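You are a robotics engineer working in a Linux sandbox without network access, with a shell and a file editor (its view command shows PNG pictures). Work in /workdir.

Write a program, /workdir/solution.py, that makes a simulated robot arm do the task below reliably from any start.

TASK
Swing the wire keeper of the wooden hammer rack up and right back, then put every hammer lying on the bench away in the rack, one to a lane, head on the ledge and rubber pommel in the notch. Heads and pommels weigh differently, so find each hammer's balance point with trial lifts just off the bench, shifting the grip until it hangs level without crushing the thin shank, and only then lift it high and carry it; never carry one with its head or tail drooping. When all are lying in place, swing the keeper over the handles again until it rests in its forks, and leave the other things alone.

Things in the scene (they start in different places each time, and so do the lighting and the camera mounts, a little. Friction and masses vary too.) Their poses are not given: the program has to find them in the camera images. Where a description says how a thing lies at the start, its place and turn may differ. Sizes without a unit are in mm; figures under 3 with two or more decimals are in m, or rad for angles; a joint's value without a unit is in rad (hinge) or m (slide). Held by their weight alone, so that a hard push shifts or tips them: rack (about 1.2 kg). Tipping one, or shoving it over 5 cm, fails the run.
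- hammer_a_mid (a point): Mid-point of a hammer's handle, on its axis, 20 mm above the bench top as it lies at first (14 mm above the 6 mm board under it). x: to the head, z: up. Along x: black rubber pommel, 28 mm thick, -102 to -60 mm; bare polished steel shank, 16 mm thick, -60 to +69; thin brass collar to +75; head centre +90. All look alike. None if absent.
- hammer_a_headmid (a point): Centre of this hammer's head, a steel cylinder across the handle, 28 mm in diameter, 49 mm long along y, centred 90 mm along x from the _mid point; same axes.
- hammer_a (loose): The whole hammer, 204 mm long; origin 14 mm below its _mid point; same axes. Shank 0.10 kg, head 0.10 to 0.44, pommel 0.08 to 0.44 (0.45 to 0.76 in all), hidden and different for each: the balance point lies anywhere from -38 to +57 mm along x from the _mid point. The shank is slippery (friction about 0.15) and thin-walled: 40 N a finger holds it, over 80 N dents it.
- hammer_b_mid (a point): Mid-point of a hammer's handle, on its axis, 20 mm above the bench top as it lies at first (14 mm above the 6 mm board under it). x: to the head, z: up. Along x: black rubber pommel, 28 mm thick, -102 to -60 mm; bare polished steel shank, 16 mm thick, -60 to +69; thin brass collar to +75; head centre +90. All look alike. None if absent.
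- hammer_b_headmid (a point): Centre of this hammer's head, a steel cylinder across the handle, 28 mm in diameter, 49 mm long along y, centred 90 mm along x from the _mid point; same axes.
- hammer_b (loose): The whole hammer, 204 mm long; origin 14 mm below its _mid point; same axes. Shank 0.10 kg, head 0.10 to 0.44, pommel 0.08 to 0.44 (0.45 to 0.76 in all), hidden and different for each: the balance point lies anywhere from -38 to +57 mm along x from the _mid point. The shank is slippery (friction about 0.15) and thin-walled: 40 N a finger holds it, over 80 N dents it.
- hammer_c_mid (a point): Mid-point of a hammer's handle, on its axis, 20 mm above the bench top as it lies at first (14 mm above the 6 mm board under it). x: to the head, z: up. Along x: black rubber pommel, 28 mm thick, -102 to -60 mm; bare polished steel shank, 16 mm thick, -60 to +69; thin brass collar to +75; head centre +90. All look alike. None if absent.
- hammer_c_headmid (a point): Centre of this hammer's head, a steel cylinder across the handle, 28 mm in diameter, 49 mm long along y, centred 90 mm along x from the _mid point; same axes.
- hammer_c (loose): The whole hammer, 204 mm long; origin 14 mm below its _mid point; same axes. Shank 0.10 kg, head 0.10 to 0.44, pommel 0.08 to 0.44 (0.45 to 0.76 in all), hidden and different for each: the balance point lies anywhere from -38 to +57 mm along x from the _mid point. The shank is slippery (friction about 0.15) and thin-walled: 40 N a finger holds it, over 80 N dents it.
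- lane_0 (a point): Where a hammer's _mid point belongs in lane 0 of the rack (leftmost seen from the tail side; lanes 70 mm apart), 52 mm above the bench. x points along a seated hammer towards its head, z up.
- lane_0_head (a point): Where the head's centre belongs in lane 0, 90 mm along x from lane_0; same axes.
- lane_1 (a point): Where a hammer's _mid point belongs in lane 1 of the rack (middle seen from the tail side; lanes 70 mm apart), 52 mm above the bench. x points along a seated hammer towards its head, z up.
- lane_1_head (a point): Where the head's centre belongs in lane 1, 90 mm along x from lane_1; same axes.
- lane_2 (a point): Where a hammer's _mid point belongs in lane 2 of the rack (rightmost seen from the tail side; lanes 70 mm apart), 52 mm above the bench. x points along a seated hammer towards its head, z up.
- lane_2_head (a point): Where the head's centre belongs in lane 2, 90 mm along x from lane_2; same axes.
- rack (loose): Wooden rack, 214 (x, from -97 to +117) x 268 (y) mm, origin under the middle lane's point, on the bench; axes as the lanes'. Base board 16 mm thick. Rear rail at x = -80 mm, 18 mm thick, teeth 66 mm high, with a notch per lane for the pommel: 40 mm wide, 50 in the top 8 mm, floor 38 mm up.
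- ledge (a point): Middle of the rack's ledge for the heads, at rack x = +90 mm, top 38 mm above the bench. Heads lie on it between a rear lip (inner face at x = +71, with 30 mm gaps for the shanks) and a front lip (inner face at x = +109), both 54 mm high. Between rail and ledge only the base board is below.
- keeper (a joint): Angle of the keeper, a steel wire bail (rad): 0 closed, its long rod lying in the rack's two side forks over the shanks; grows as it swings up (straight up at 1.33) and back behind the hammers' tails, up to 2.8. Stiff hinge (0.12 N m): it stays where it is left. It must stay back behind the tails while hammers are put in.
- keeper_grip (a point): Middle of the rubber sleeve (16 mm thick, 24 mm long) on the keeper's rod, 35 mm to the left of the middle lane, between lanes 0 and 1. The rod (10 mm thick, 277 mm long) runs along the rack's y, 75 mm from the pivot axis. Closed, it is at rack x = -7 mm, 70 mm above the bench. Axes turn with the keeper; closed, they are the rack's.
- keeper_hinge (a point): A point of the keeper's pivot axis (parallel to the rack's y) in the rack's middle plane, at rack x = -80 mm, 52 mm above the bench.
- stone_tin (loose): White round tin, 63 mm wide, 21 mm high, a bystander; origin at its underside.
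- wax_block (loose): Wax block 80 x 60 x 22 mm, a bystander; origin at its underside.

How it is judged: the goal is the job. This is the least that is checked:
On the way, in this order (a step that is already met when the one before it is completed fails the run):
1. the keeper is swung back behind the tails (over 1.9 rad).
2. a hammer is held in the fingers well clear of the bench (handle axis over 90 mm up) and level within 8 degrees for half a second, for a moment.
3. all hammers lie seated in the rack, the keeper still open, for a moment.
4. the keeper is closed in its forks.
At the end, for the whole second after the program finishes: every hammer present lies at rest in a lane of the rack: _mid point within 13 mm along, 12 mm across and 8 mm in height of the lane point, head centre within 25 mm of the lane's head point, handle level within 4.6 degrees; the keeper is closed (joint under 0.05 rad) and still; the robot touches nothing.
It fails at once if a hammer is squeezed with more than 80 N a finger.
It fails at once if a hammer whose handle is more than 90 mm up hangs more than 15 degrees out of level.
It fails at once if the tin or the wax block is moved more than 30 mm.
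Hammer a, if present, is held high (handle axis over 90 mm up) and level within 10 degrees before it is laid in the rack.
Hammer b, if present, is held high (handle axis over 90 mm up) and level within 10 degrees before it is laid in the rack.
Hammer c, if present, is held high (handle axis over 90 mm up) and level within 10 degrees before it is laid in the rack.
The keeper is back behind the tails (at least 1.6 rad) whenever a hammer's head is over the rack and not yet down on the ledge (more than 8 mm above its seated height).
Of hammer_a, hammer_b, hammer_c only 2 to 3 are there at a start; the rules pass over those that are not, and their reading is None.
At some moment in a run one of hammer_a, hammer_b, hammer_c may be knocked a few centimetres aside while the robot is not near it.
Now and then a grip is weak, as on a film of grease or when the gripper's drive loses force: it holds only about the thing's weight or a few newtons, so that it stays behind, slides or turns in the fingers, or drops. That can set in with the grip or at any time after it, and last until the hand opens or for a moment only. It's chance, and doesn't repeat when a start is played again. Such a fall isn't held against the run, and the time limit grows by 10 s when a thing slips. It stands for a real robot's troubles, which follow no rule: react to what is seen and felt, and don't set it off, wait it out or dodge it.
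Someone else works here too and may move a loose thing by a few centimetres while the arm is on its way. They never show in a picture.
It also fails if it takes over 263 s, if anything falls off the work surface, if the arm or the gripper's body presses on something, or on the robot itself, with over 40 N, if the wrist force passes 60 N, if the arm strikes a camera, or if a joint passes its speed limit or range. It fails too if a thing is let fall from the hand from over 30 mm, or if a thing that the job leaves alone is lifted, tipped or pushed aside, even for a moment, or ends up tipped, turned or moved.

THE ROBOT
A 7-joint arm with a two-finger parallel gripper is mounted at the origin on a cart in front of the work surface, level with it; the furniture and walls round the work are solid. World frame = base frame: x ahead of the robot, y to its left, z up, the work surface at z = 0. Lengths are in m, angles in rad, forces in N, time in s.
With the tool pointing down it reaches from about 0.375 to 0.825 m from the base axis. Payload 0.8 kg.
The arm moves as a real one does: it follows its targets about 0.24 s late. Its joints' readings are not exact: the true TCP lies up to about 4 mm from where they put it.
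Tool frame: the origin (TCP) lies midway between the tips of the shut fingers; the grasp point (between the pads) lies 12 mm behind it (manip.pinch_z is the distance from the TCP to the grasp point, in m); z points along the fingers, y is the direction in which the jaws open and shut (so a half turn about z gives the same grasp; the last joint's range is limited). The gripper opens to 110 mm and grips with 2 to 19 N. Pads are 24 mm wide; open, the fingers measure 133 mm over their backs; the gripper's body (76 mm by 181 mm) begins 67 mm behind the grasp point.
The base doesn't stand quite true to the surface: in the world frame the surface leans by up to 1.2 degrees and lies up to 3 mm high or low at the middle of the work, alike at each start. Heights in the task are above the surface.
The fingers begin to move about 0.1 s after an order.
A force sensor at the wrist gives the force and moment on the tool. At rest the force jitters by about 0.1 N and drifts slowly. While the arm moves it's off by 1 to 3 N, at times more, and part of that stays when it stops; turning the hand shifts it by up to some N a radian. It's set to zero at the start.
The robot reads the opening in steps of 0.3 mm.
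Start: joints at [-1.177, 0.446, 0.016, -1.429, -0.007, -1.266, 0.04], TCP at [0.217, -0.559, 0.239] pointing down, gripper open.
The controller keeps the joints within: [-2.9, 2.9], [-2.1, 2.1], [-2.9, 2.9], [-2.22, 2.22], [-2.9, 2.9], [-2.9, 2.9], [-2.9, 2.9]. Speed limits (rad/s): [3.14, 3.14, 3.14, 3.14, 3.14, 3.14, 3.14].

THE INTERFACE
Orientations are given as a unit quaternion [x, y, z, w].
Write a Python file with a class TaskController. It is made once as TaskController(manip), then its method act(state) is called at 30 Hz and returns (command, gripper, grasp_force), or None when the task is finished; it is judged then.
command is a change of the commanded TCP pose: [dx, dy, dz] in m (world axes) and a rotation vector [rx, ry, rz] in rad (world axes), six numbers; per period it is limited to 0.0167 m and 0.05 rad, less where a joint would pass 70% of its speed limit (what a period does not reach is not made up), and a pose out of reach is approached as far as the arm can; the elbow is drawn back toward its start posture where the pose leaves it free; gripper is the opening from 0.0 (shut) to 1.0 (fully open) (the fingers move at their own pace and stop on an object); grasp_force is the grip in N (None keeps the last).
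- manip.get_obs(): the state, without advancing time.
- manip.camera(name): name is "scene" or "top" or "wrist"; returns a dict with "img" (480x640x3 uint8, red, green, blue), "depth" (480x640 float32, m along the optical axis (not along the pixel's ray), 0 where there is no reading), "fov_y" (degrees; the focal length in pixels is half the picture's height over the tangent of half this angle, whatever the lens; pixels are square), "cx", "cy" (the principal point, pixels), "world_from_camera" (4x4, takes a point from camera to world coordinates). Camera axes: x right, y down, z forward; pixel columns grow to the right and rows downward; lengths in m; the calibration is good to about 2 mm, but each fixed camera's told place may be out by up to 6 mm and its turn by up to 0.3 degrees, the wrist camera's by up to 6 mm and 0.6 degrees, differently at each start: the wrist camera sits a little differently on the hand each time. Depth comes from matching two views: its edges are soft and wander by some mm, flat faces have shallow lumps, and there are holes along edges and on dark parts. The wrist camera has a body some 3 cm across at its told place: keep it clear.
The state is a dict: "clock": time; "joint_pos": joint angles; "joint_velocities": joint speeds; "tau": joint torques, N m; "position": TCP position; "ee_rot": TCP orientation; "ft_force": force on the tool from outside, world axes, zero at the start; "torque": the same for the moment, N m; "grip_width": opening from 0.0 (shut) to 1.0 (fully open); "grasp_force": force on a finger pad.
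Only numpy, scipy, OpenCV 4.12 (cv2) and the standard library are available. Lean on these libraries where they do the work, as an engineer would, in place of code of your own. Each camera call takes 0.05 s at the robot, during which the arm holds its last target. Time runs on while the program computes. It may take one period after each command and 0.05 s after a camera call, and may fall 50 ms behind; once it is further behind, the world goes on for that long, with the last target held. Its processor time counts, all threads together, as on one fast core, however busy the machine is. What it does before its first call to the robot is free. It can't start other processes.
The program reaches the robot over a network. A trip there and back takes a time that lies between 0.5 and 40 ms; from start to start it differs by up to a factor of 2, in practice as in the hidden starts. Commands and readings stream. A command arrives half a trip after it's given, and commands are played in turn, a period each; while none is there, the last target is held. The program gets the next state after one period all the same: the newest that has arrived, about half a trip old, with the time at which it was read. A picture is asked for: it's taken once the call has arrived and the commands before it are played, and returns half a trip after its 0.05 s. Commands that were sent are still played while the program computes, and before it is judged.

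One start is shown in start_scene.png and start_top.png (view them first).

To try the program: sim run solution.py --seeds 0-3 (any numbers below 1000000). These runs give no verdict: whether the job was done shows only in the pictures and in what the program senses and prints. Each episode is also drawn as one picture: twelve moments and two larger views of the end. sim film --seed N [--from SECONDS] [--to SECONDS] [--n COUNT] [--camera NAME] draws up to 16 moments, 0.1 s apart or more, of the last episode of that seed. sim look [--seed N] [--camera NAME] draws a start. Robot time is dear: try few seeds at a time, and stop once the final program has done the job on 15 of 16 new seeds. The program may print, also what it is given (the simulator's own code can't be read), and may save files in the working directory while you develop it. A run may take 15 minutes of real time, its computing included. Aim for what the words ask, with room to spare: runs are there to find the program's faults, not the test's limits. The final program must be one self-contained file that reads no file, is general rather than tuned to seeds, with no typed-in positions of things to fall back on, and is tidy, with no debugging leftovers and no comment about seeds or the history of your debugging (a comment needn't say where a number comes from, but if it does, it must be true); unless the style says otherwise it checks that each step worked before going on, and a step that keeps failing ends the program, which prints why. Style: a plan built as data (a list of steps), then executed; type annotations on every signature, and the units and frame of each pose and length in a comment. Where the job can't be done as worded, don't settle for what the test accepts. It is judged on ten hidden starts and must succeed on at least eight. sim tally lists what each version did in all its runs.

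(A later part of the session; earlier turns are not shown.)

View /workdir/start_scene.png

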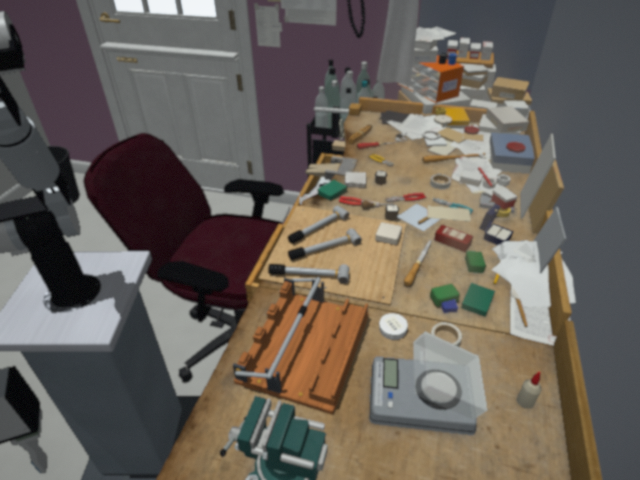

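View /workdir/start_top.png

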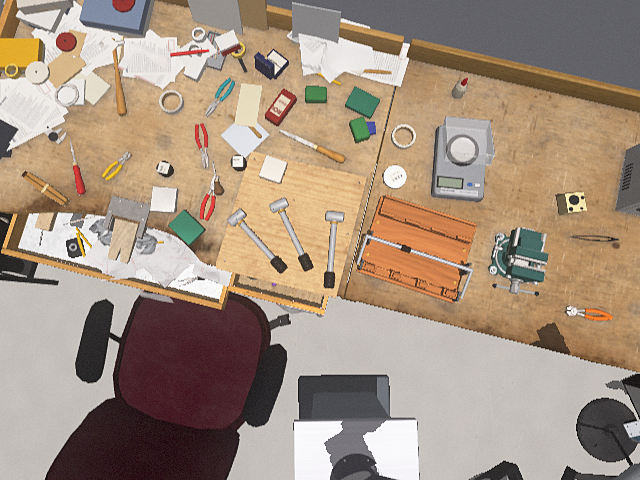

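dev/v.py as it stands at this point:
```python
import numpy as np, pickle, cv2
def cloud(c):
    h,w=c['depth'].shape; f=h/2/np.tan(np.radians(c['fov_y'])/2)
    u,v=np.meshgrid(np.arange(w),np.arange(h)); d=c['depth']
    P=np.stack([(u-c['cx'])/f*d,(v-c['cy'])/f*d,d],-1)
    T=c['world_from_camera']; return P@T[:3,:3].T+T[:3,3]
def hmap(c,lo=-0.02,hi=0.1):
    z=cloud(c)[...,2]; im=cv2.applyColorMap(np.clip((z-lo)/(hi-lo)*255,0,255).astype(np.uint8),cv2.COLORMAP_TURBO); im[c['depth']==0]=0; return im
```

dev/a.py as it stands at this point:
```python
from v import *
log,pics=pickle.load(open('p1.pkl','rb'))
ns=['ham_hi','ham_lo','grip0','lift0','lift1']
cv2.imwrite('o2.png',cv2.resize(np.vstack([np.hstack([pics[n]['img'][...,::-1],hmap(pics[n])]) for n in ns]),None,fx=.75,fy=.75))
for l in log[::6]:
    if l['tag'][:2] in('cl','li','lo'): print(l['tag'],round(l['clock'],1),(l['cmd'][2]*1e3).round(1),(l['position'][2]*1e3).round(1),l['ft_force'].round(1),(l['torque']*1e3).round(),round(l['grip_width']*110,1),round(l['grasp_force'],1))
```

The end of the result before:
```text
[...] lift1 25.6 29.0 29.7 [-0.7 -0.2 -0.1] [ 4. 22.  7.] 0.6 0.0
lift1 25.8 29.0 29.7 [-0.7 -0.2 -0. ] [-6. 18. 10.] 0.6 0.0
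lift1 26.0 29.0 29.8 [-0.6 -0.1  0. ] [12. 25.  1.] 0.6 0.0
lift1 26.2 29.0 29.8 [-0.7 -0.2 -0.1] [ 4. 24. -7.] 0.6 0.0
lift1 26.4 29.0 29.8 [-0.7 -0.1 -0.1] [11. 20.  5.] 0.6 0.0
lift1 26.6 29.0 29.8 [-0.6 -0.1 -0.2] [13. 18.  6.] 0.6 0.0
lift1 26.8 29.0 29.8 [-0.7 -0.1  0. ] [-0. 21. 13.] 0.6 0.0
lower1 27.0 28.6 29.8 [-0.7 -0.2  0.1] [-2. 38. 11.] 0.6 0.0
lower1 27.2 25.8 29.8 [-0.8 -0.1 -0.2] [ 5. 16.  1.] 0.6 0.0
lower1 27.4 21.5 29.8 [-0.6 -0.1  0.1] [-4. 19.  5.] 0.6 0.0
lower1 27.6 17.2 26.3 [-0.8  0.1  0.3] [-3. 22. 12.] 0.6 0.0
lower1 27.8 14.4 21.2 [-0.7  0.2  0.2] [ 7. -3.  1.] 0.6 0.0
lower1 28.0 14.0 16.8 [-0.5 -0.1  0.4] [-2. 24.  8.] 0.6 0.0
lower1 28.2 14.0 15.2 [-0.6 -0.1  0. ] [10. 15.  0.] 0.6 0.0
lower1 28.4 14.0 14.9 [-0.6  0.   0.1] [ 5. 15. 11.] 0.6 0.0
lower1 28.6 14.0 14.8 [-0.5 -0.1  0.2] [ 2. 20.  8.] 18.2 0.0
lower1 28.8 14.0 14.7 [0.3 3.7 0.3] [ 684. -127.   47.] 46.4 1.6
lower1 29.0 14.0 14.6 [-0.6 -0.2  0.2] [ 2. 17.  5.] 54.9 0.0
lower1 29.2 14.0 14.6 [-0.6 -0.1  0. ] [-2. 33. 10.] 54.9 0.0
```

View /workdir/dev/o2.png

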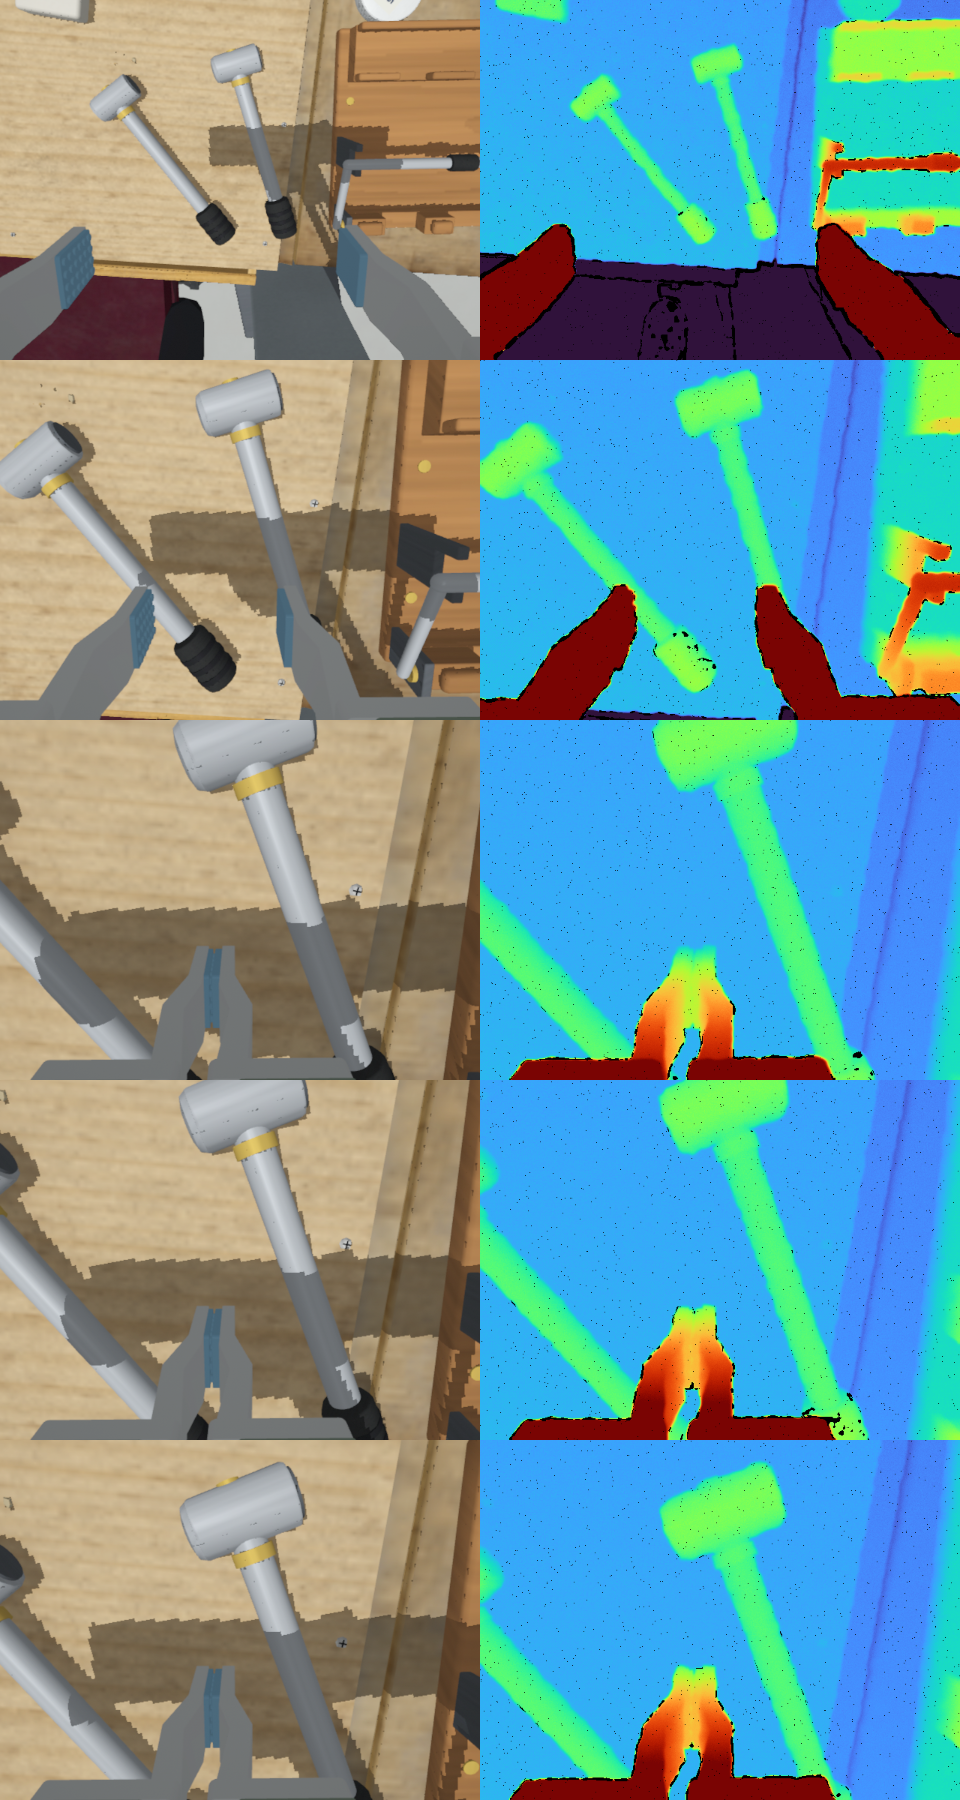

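```bash
cd /workdir/dev; cat > a.py <<'E'
from v import *
log,pics=pickle.load(open('p1a.pkl','rb'))
from scipy import ndimage as ni
out=[]
for n in ['rack_hi','rack_lo','rack_90']:
    c=pics[n];P=cloud(c); im=c['img'].astype(float); 
    m=(im[...,1]>.8*im[...,0])&(im[...,2]<.62*im[...,1])&(np.abs(P[...,2]-.018)<.012)
    l,k=ni.label(ni.binary_opening(m,iterations=2))
    for i in range(1,k+1):
        a=(l==i).sum()
        if 20<a<300: print(n,a,(P[l==i].mean(0)*1e3).round(1),im[l==i].mean(0).round())
c=pics['rack_hi'];P=cloud(c)
for n in ['rack_hi','rack_90']:
    c=pics[n];P=cloud(c)[c['depth']>.19]; col=c['img'][c['depth']>.19]
    print(n)
    pickle.dump((P,col),open(n+'.pkl','wb'))
E
python3 a.py
```

```text
rack_hi 91 [ 600.4 -294.8   18.4] [228. 199. 109.]
rack_hi 90 [640.8 -58.4  20.9] [236. 207. 115.]
rack_hi 73 [ 511.3 -279.6   20.1] [193. 167.  89.]
rack_hi 78 [552.1 -42.8  21.5] [232. 203. 112.]
rack_lo 153 [ 600.2 -296.    18.6] [233. 204. 113.]
rack_lo 149 [641.  -59.4  20.3] [236. 208. 116.]
rack_lo 106 [ 511.7 -280.7   20.4] [150. 127.  66.]
rack_lo 117 [552.1 -44.1  21.5] [234. 206. 114.]
rack_90 145 [644.9 -64.1  18.6] [237. 208. 115.]
rack_90 146 [556.3 -48.8  20.6] [246. 219. 123.]
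rack_90 82 [ 604.1 -300.5   19.1] [223. 195. 105.]
rack_90 89 [ 515.6 -285.4   21. ] [222. 193. 105.]
rack_hi
rack_90
```

```bash
cd /workdir/dev; cat > a.py <<'E'
from v import *
log,pics=pickle.load(open('p1a.pkl','rb'))
S={'rack_hi':[[600.4,-294.8,18.4],[640.8,-58.4,20.9],[511.3,-279.6,20.1],[552.1,-42.8,21.5]],'rack_90':[[604.1,-300.5,19.1],[644.9,-64.1,18.6],[515.6,-285.4,21],[556.3,-48.8,20.6]]}
out=[]
for n,s in S.items():
    s=np.array(s);o=s.mean(0);y=s[1]+s[3]-s[0]-s[2];y/=np.linalg.norm(y);x=s[0]+s[1]-s[2]-s[3];x-=y*(x@y);x/=np.linalg.norm(x);z=np.cross(x,y)
    c=pics[n];m=c['depth']>.19;P=(cloud(c)[m]*1e3-o)@np.c_[x,y,z]+[0,0,17];col=c['img'][m]
    k=np.argsort(P[:,2]);P=P[k];col=col[k]
    H=np.zeros((560,680,3),np.uint8);C=H.copy()
    hc=cv2.applyColorMap(np.clip(P[:,2]/85*255,0,255).astype(np.uint8)[:,None],cv2.COLORMAP_TURBO)[:,0]
    u=(340-2*P[:,1]).astype(int);v=(280-2*P[:,0]).astype(int);g=(u>=0)&(u<679)&(v>=0)&(v<559)
    for a in(0,1):
      for b in (0,1): H[v[g]+a,u[g]+b]=hc[g];C[v[g]+a,u[g]+b]=col[g][:,::-1]
    for t in range(-160,161,20):
        for I in (H,C):
            cv2.putText(I,str(t),(340-2*t-10,10),0,.3,(255,255,255));cv2.putText(I,str(t),(0,280-2*t+3),0,.3,(255,255,255));cv2.line(I,(340-2*t,12),(340-2*t,22),(255,255,255));cv2.line(I,(26,280-2*t),(36,280-2*t),(255,255,255))
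    out.append(np.hstack([H,C]))
    def prof(sel,ax,lo,hi):
        return ' '.join(f"{t}:{np.median(P[sel&(abs(P[:,ax]-t)<1),2]):.0f}" for t in range(lo,hi,2) if (sel&(abs(P[:,ax]-t)<1)).sum()>3)
    print(n,'x at y=-35',prof(abs(P[:,1]+35)<8,0,-110,130))
    print('y at rail',prof(abs(P[:,0]+80)<4,1,-150,150))
    print('y at base',prof(abs(P[:,0]-35)<8,1,-150,-120),prof(abs(P[:,0]-35)<8,1,120,150))
    print('y at lip',prof(abs(P[:,0]-68)<2,1,-150,150))
cv2.imwrite('o.png',np.vstack(out))
E
python3 a.py
```

View /workdir/dev/o.png

```text
rack_hi x at y=-35 -110:4 -108:9 -106:11 -102:21 -100:29 -98:32 -96:40 -94:43 -92:46 -90:53 -88:57 -86:62 -84:65 -82:66 -80:66 -78:66 -76:66 -74:65 -72:57 -70:37 -68:17 -66:17 -64:17 -62:16 -60:16 -58:16 -56:16 -54:16 -52:16 -50:16 -48:16 -46:16 -44:16 -42:16 -40:16 -38:16 -36:16 -34:17 -32:16 -30:16 -28:17 -26:20 -24:26 -22:40 -18:60 -16:74 -14:80 -12:85 -10:42 -8:78 -6:16 -4:16 -2:16 0:17 2:16 4:17 6:17 8:17 10:17 12:17 14:17 16:17 18:17 20:17 22:17 24:17 26:17 28:17 30:16 32:17 34:16 36:16 38:17 40:16 42:16 44:16 46:16 48:16 50:16 52:16 54:16 56:16 58:16 60:16 62:16 64:38 66:53 68:54 70:52 72:46 74:39 76:38 78:38 80:38 82:38 84:38 86:38 88:38 90:38 92:38 94:38 96:38 98:38 100:38 102:38 104:38 106:38 108:39 110:49 112:54 114:53 116:51 118:42 120:36 122:29 124:20 126:14 128:6
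y at rail -148:3 -146:6 -144:22 -142:49 -140:54 -138:56 -136:58 -134:59 -132:62 -130:64 -128:63 -126:60 -124:59 -122:61 -120:64 -118:67 -116:67 -114:67 -112:67 -110:66 -108:66 -106:67 -104:67 -102:67 -100:66 -98:66 -96:62 -94:59 -92:58 -90:51 -88:40 -86:39 -84:39 -82:38 -80:38 -78:38 -76:38 -74:38 -72:38 -70:39 -68:38 -66:38 -64:39 -62:38 -60:39 -58:39 -56:39 -54:39 -52:44 -50:52 -48:57 -46:60 -44:64 -42:66 -40:66 -38:66 -36:66 -34:66 -32:66 -30:66 -28:66 -26:63 -24:59 -22:57 -20:48 -18:40 -16:39 -14:38 -12:39 -10:39 -8:39 -6:39 -4:38 -2:38 0:39 2:38 4:38 6:38 8:38 10:38 12:38 14:38 16:38 18:39 20:48 22:58 24:60 26:65 28:66 30:67 32:66 34:66 36:66 38:66 40:66 42:66 44:65 46:61 48:58 50:54 52:48 54:42 56:39 58:38 60:38 62:38 64:38 66:38 68:38 70:38 72:39 74:39 76:38 78:38 80:38 82:38 84:38 86:38 88:38 90:47 92:58 94:59 96:64 98:66 100:66 102:67 104:66 106:66 108:66 110:66 112:66 114:66 116:66 118:65 120:63 122:60 124:59 126:62 128:64 130:63 132:61 134:57 136:56 138:54 140:52 142:48
y at base -150:0 -148:0 -146:-0 -144:0 -142:0 -140:1 -138:3 -136:7 -134:12 -132:15 -130:17 -128:17 -126:16 -124:17 -122:17 120:17 122:17 124:17 126:16 128:16 130:16 132:14 134:11 136:8 138:4 140:2 142:1 144:0 146:-0 148:0
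y at lip -150:0 -148:0 -146:1 -144:-0 -142:0 -140:1 -138:2 -136:7 -134:15 -128:37 -124:47 -122:51 -120:54 -118:53 -116:54 -114:53 -112:53 -110:54 -108:54 -106:53 -104:54 -102:54 -100:54 -98:55 -96:54 -94:54 -92:55 -90:54 -88:54 -86:49 -84:39 -82:38 -80:38 -78:38 -76:38 -74:38 -72:38 -70:38 -68:38 -66:38 -64:38 -62:38 -60:38 -58:39 -56:44 -54:51 -52:54 -50:53 -48:54 -46:54 -44:54 -42:54 -40:54 -38:54 -36:54 -34:53 -32:54 -30:54 -28:54 -26:53 -24:54 -22:53 -20:53 -18:54 -16:49 -14:42 -12:38 -10:38 -8:38 -6:38 -4:38 -2:38 0:38 2:39 4:38 6:38 8:38 10:38 12:39 14:41 16:50 18:53 20:54 22:53 24:53 26:54 28:53 30:53 32:54 34:54 36:54 38:54 40:53 42:54 44:53 46:54 48:54 50:53 52:53 54:50 56:45 58:41 60:38 62:38 64:38 66:38 68:38 70:38 72:38 74:38 76:38 78:38 80:38 82:38 84:41 86:52 88:54 90:54 92:54 94:54 96:54 98:54 100:54 102:53 104:53 106:54 108:54 110:53 112:54 114:53 116:54 118:54 120:53 144:5 148:-1
rack_90 x at y=-35 -110:-0 -108:0 -106:0 -104:0 -102:1 -100:2 -98:8 -96:12 -94:30 -92:39 -90:49 -88:55 -86:61 -84:65 -82:66 -80:66 -78:66 -76:66 -74:64 -72:57 -70:31 -68:16 -66:16 -64:16 -62:16 -60:16 -58:16 -56:16 -54:16 -52:16 -50:16 -48:16 -46:16 -44:16 -42:16 -40:16 -38:16 -36:16 -34:17 -32:16 -30:17 -28:16 -26:16 -24:16 -22:16 -20:16 -18:16 -16:21 -14:81 -12:86 -10:86 -8:85 -6:77 -4:55 -2:30 0:19 2:17 4:16 6:16 8:16 10:16 12:16 14:16 16:16 18:16 20:16 22:16 24:16 26:16 28:16 30:17 32:16 34:16 36:17 38:16 40:16 42:16 44:16 46:16 48:16 50:16 52:16 54:16 56:16 58:16 60:16 62:16 64:34 66:54 68:54 70:54 72:50 74:46 76:42 78:39 80:38 82:38 84:38 86:38 88:38 90:38 92:38 94:38 96:38 98:38 100:38 102:38 104:38 106:38 108:38 110:47 112:54 114:53 116:51 118:48 120:43 124:37 128:28
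y at rail -146:48 -140:55 -138:57 -136:59 -134:60 -132:63 -130:63 -128:64 -126:62 -124:60 -122:61 -120:63 -118:65 -116:66 -114:66 -112:66 -110:66 -108:66 -106:66 -104:66 -102:66 -100:66 -98:66 -96:64 -94:60 -92:58 -90:48 -88:39 -86:39 -84:38 -82:38 -80:38 -78:38 -76:38 -74:38 -72:38 -70:38 -68:38 -66:38 -64:38 -62:39 -60:41 -58:44 -56:46 -54:51 -50:56 -48:60 -46:62 -44:65 -42:66 -40:67 -38:66 -36:66 -34:66 -32:66 -30:66 -28:66 -26:64 -24:59 -22:58 -20:49 -18:38 -16:38 -14:38 -12:39 -10:38 -8:38 -6:38 -4:38 -2:38 0:38 2:38 4:38 6:38 8:38 10:38 12:38 14:39 16:42 18:48 20:54 22:58 24:60 26:63 28:66 30:66 32:66 34:66 36:66 38:67 40:66 42:66 44:63 46:58 48:58 50:44 52:38 54:38 56:38 58:39 60:38 62:38 64:38 66:38 68:38 70:38 72:38 74:38 76:38 78:38 80:38 82:38 84:38 86:38 88:39 90:51 92:58 94:61 96:65 98:66 100:66 102:66 104:66 106:66 108:66 110:66 112:66 114:66 116:66 118:65 120:61 122:59 124:58 126:60 128:64 130:64 132:62 134:58 136:57 138:57 140:56 142:50 144:43 146:35 148:29
y at base -150:0 -148:0 -146:1 -144:2 -142:4 -140:6 -138:9 -136:10 -134:13 -132:15 -130:16 -128:16 -126:16 -124:16 -122:16 120:17 122:17 124:16 126:16 128:16 130:16 132:15 134:12 136:6 138:1 140:-0 142:-0 144:0 146:0 148:0
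y at lip -150:0 -148:0 -146:1 -144:3 -140:7 -136:11 -134:17 -40:55 -38:54 -36:54 -34:54 -32:54 -30:54 -28:54 -26:54 -24:54 -22:54 -20:53 -18:54 -16:49 -14:39 -12:38 -10:38 -8:38 -6:38 -4:38 -2:38 0:38 2:38 4:38 6:38 8:38 10:38 12:41 14:46 16:53 18:54 20:54 22:54 24:54 26:54 28:54 30:54 32:54 34:53 36:54 38:54 40:54 42:54 44:54 46:54 48:53 50:53 52:54 54:48 56:39 58:38 60:38 62:38 64:38 66:38 68:38 70:38 72:38 74:38 76:38 78:38 80:38 82:38 84:39 86:51 88:54 90:54 92:54 94:54 96:54 98:54 100:54 102:54 104:54 106:54 108:54 110:54 112:54 114:54 116:54 118:54 120:54 122:53 124:39 126:19 128:16 130:16 132:15 134:10 136:3 138:1 140:0 142:0 144:-0 146:0 148:-0
```

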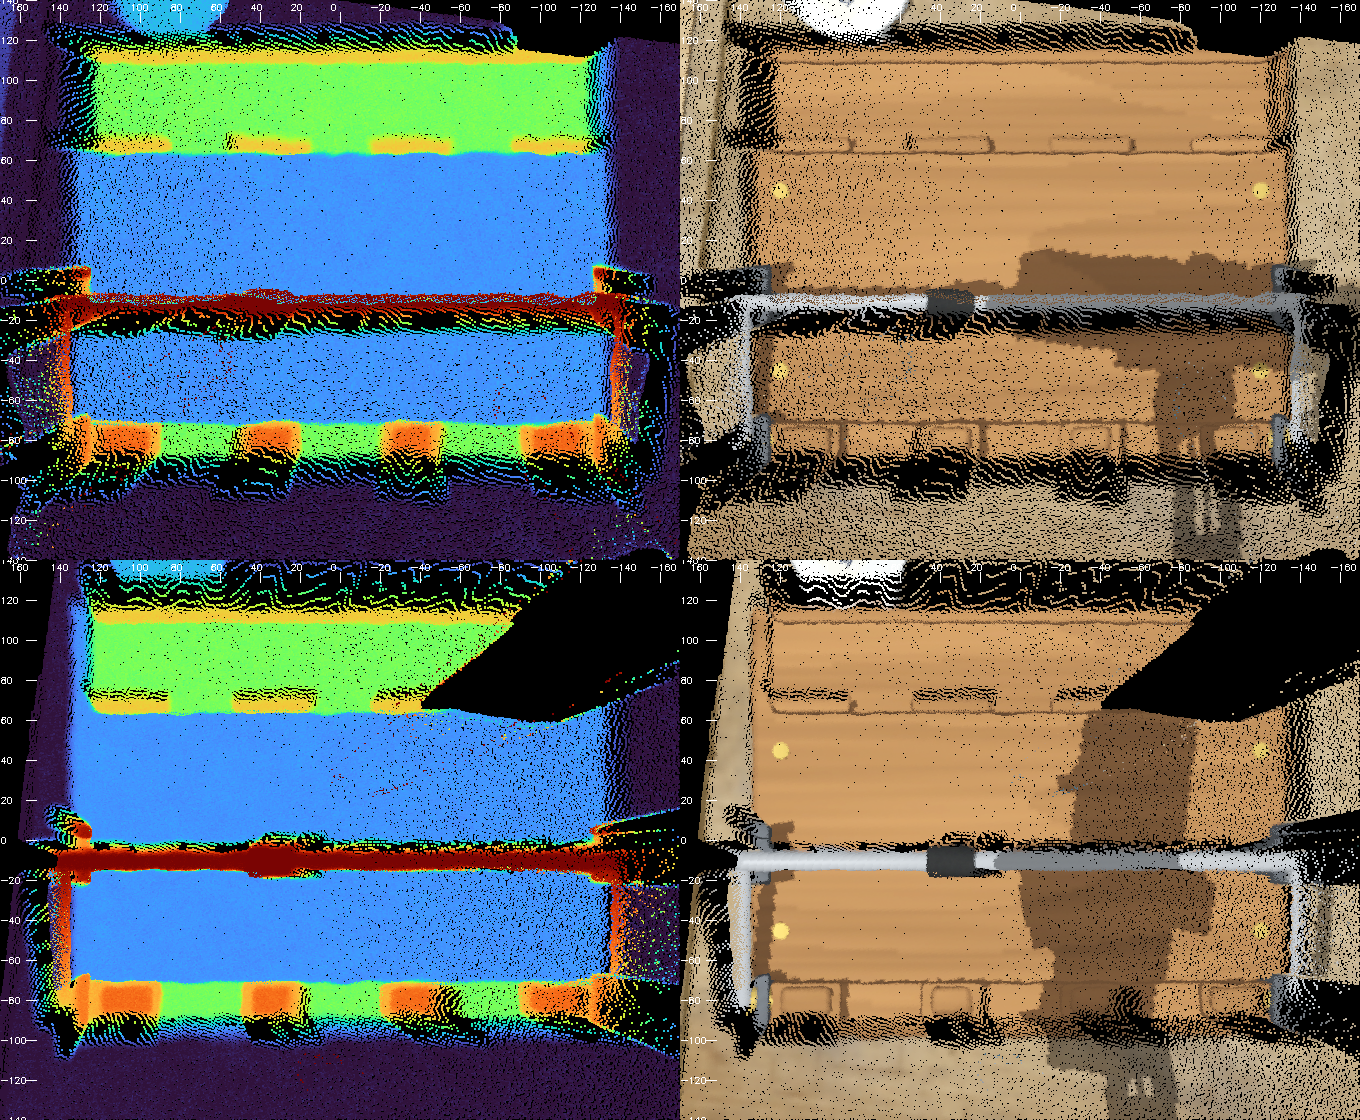

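```bash
cd /workdir/dev; cat > a.py <<'E'
from v import *
from scipy.spatial.transform import Rotation as R
from scipy import ndimage as ni
from scipy.optimize import least_squares
ims=[]
for k in range(6):
    d=pickle.load(open(f'p0_{k}.pkl','rb'));c=d['top'];P=cloud(c).reshape(-1,3)
    r=np.hypot(P[:,0],P[:,1]);Q=P[(r>.4)&(r<1)&(P[:,0]>.35)&(abs(P[:,2])<.025)][::10]
    A=np.c_[Q[:,0]-.6,Q[:,1],np.ones(len(Q))]
    s=least_squares(lambda p:A@p-Q[:,2],[0,0,0],loss='cauchy',f_scale=.002).x
    print(k,np.degrees(s[:2]).round(2),s[2].round(4))
    c=d['wrist'];im=c['img'].astype(float); b=(im[...,2]-im[...,0])/(im[...,2]+im[...,0]+1)
    ims.append(np.clip(b[280:400]*400+60,0,255).astype(np.uint8))
    m=(b>.14)&(im.max(-1)>30); l,n=ni.label(m); a=np.bincount(l.ravel());a[0]=0
    for i in sorted(np.argsort(-a)[:2],key=lambda i:np.nonzero(l==i)[1].mean()):
        v,u=np.nonzero(l==i);print('   ',a[i],u.mean().round(1),v.mean().round(1),np.median(b[l==i]).round(2))
cv2.imwrite('o.png',np.vstack([np.hstack(ims[i:i+2]) for i in (0,2,4)]))
log,pics=pickle.load(open('p1.pkl','rb'))
for n in pics:
    c=pics[n];st=c['st'];T=np.eye(4);T[:3,:3]=R.from_quat(st['ee_rot']).as_matrix();T[:3,3]=st['position']
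    X=np.linalg.inv(T)@c['world_from_camera'];print(n,X[:3,3].round(4))
print(X)
c=pics['ham_lo']
for n,(u,v) in dict(wood=(200,50),woodsh=(330,250),steel=(345,150),steelsh=(370,250),pom=(275,400),rack=(600,150),finger=(100,420),collar=(325,98)).items(): print(n,c['img'][v,u])
c=pics['grip0'];st=c['st'];Q=(cloud(c)-st['position'])@R.from_quat(st['ee_rot']).as_matrix()*1e3
m=(c['depth']>0)&(Q[...,2]<-1)&(abs(Q[...,1])<40)&(abs(Q[...,0])<30)
for z in range(-4,-70,-6):
    q=Q[m&(abs(Q[...,2]-z)<2)]
    if len(q)>20: print(z,np.percentile(q[:,1],[2,98]).round(),np.percentile(q[:,0],[50,90]).round())
E
python3 a.py
```

View /workdir/dev/o.png

```text
0 [-0.88  0.22] 0.0022
    3753 80.6 352.5 0.23
    1714 452.4 364.9 0.16
1 [-0.97 -0.24] 0.0096
    3718 90.8 346.6 0.24
    2962 465.3 346.2 0.24
2 [-0.85  0.07] 0.0086
    3548 98.7 356.9 0.26
    2975 469.0 354.9 0.26
3 [-0.64  0.13] 0.0025
    3418 100.4 353.5 0.25
    2775 463.3 356.1 0.25
4 [-0.92  0.01] 0.0007
    3407 101.1 326.2 0.25
    2807 465.8 328.1 0.25
5 [-1.06  0.08] 0.0014
    3312 100.6 334.4 0.25
    2600 458.5 332.7 0.18
start [ 0.0661  0.0123 -0.1515]
rack_hi [ 0.0661  0.0123 -0.1515]
ham_hi [ 0.0661  0.0122 -0.1515]
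ham_lo [ 0.0661  0.0123 -0.1514]
at0 [ 0.0661  0.0123 -0.1516]
grip0 [ 0.0661  0.0123 -0.1515]
lift0 [ 0.0661  0.0123 -0.1515]
at1 [ 0.0661  0.0123 -0.1515]
grip1 [ 0.0661  0.0123 -0.1515]
lift1 [ 0.0661  0.0123 -0.1515]
[[ 1.26818023e-03 -9.68609984e-01 -2.48582160e-01  6.61064668e-02]
 [ 9.99998951e-01  1.05424574e-03  9.93739655e-04  1.22745419e-02]
 [-7.00479468e-04 -2.48583159e-01  9.68610305e-01 -1.51542207e-01]
 [ 0.00000000e+00  0.00000000e+00  0.00000000e+00  1.00000000e+00]]
wood [210 189 152]
woodsh [117  99  74]
steel [194 200 205]
steelsh [115 119 123]
pom [48 48 49]
rack [181 134  84]
finger [117 120 121]
collar [231 204 108]
-4 [-38.  38.] [ 7. 17.]
-10 [-40.  39.] [ 8. 24.]
-16 [-38.  40.] [20. 29.]
-22 [-10.  19.] [7. 8.]
-28 [-8. 14.] [5. 8.]
-34 [-17.  15.] [4. 8.]
-40 [-15.  14.] [4. 8.]
-46 [-10.  17.] [4. 8.]
-52 [-10.  17.] [7. 8.]
-58 [-11.  16.] [7. 8.]
-64 [-10.  16.] [8. 8.]
```

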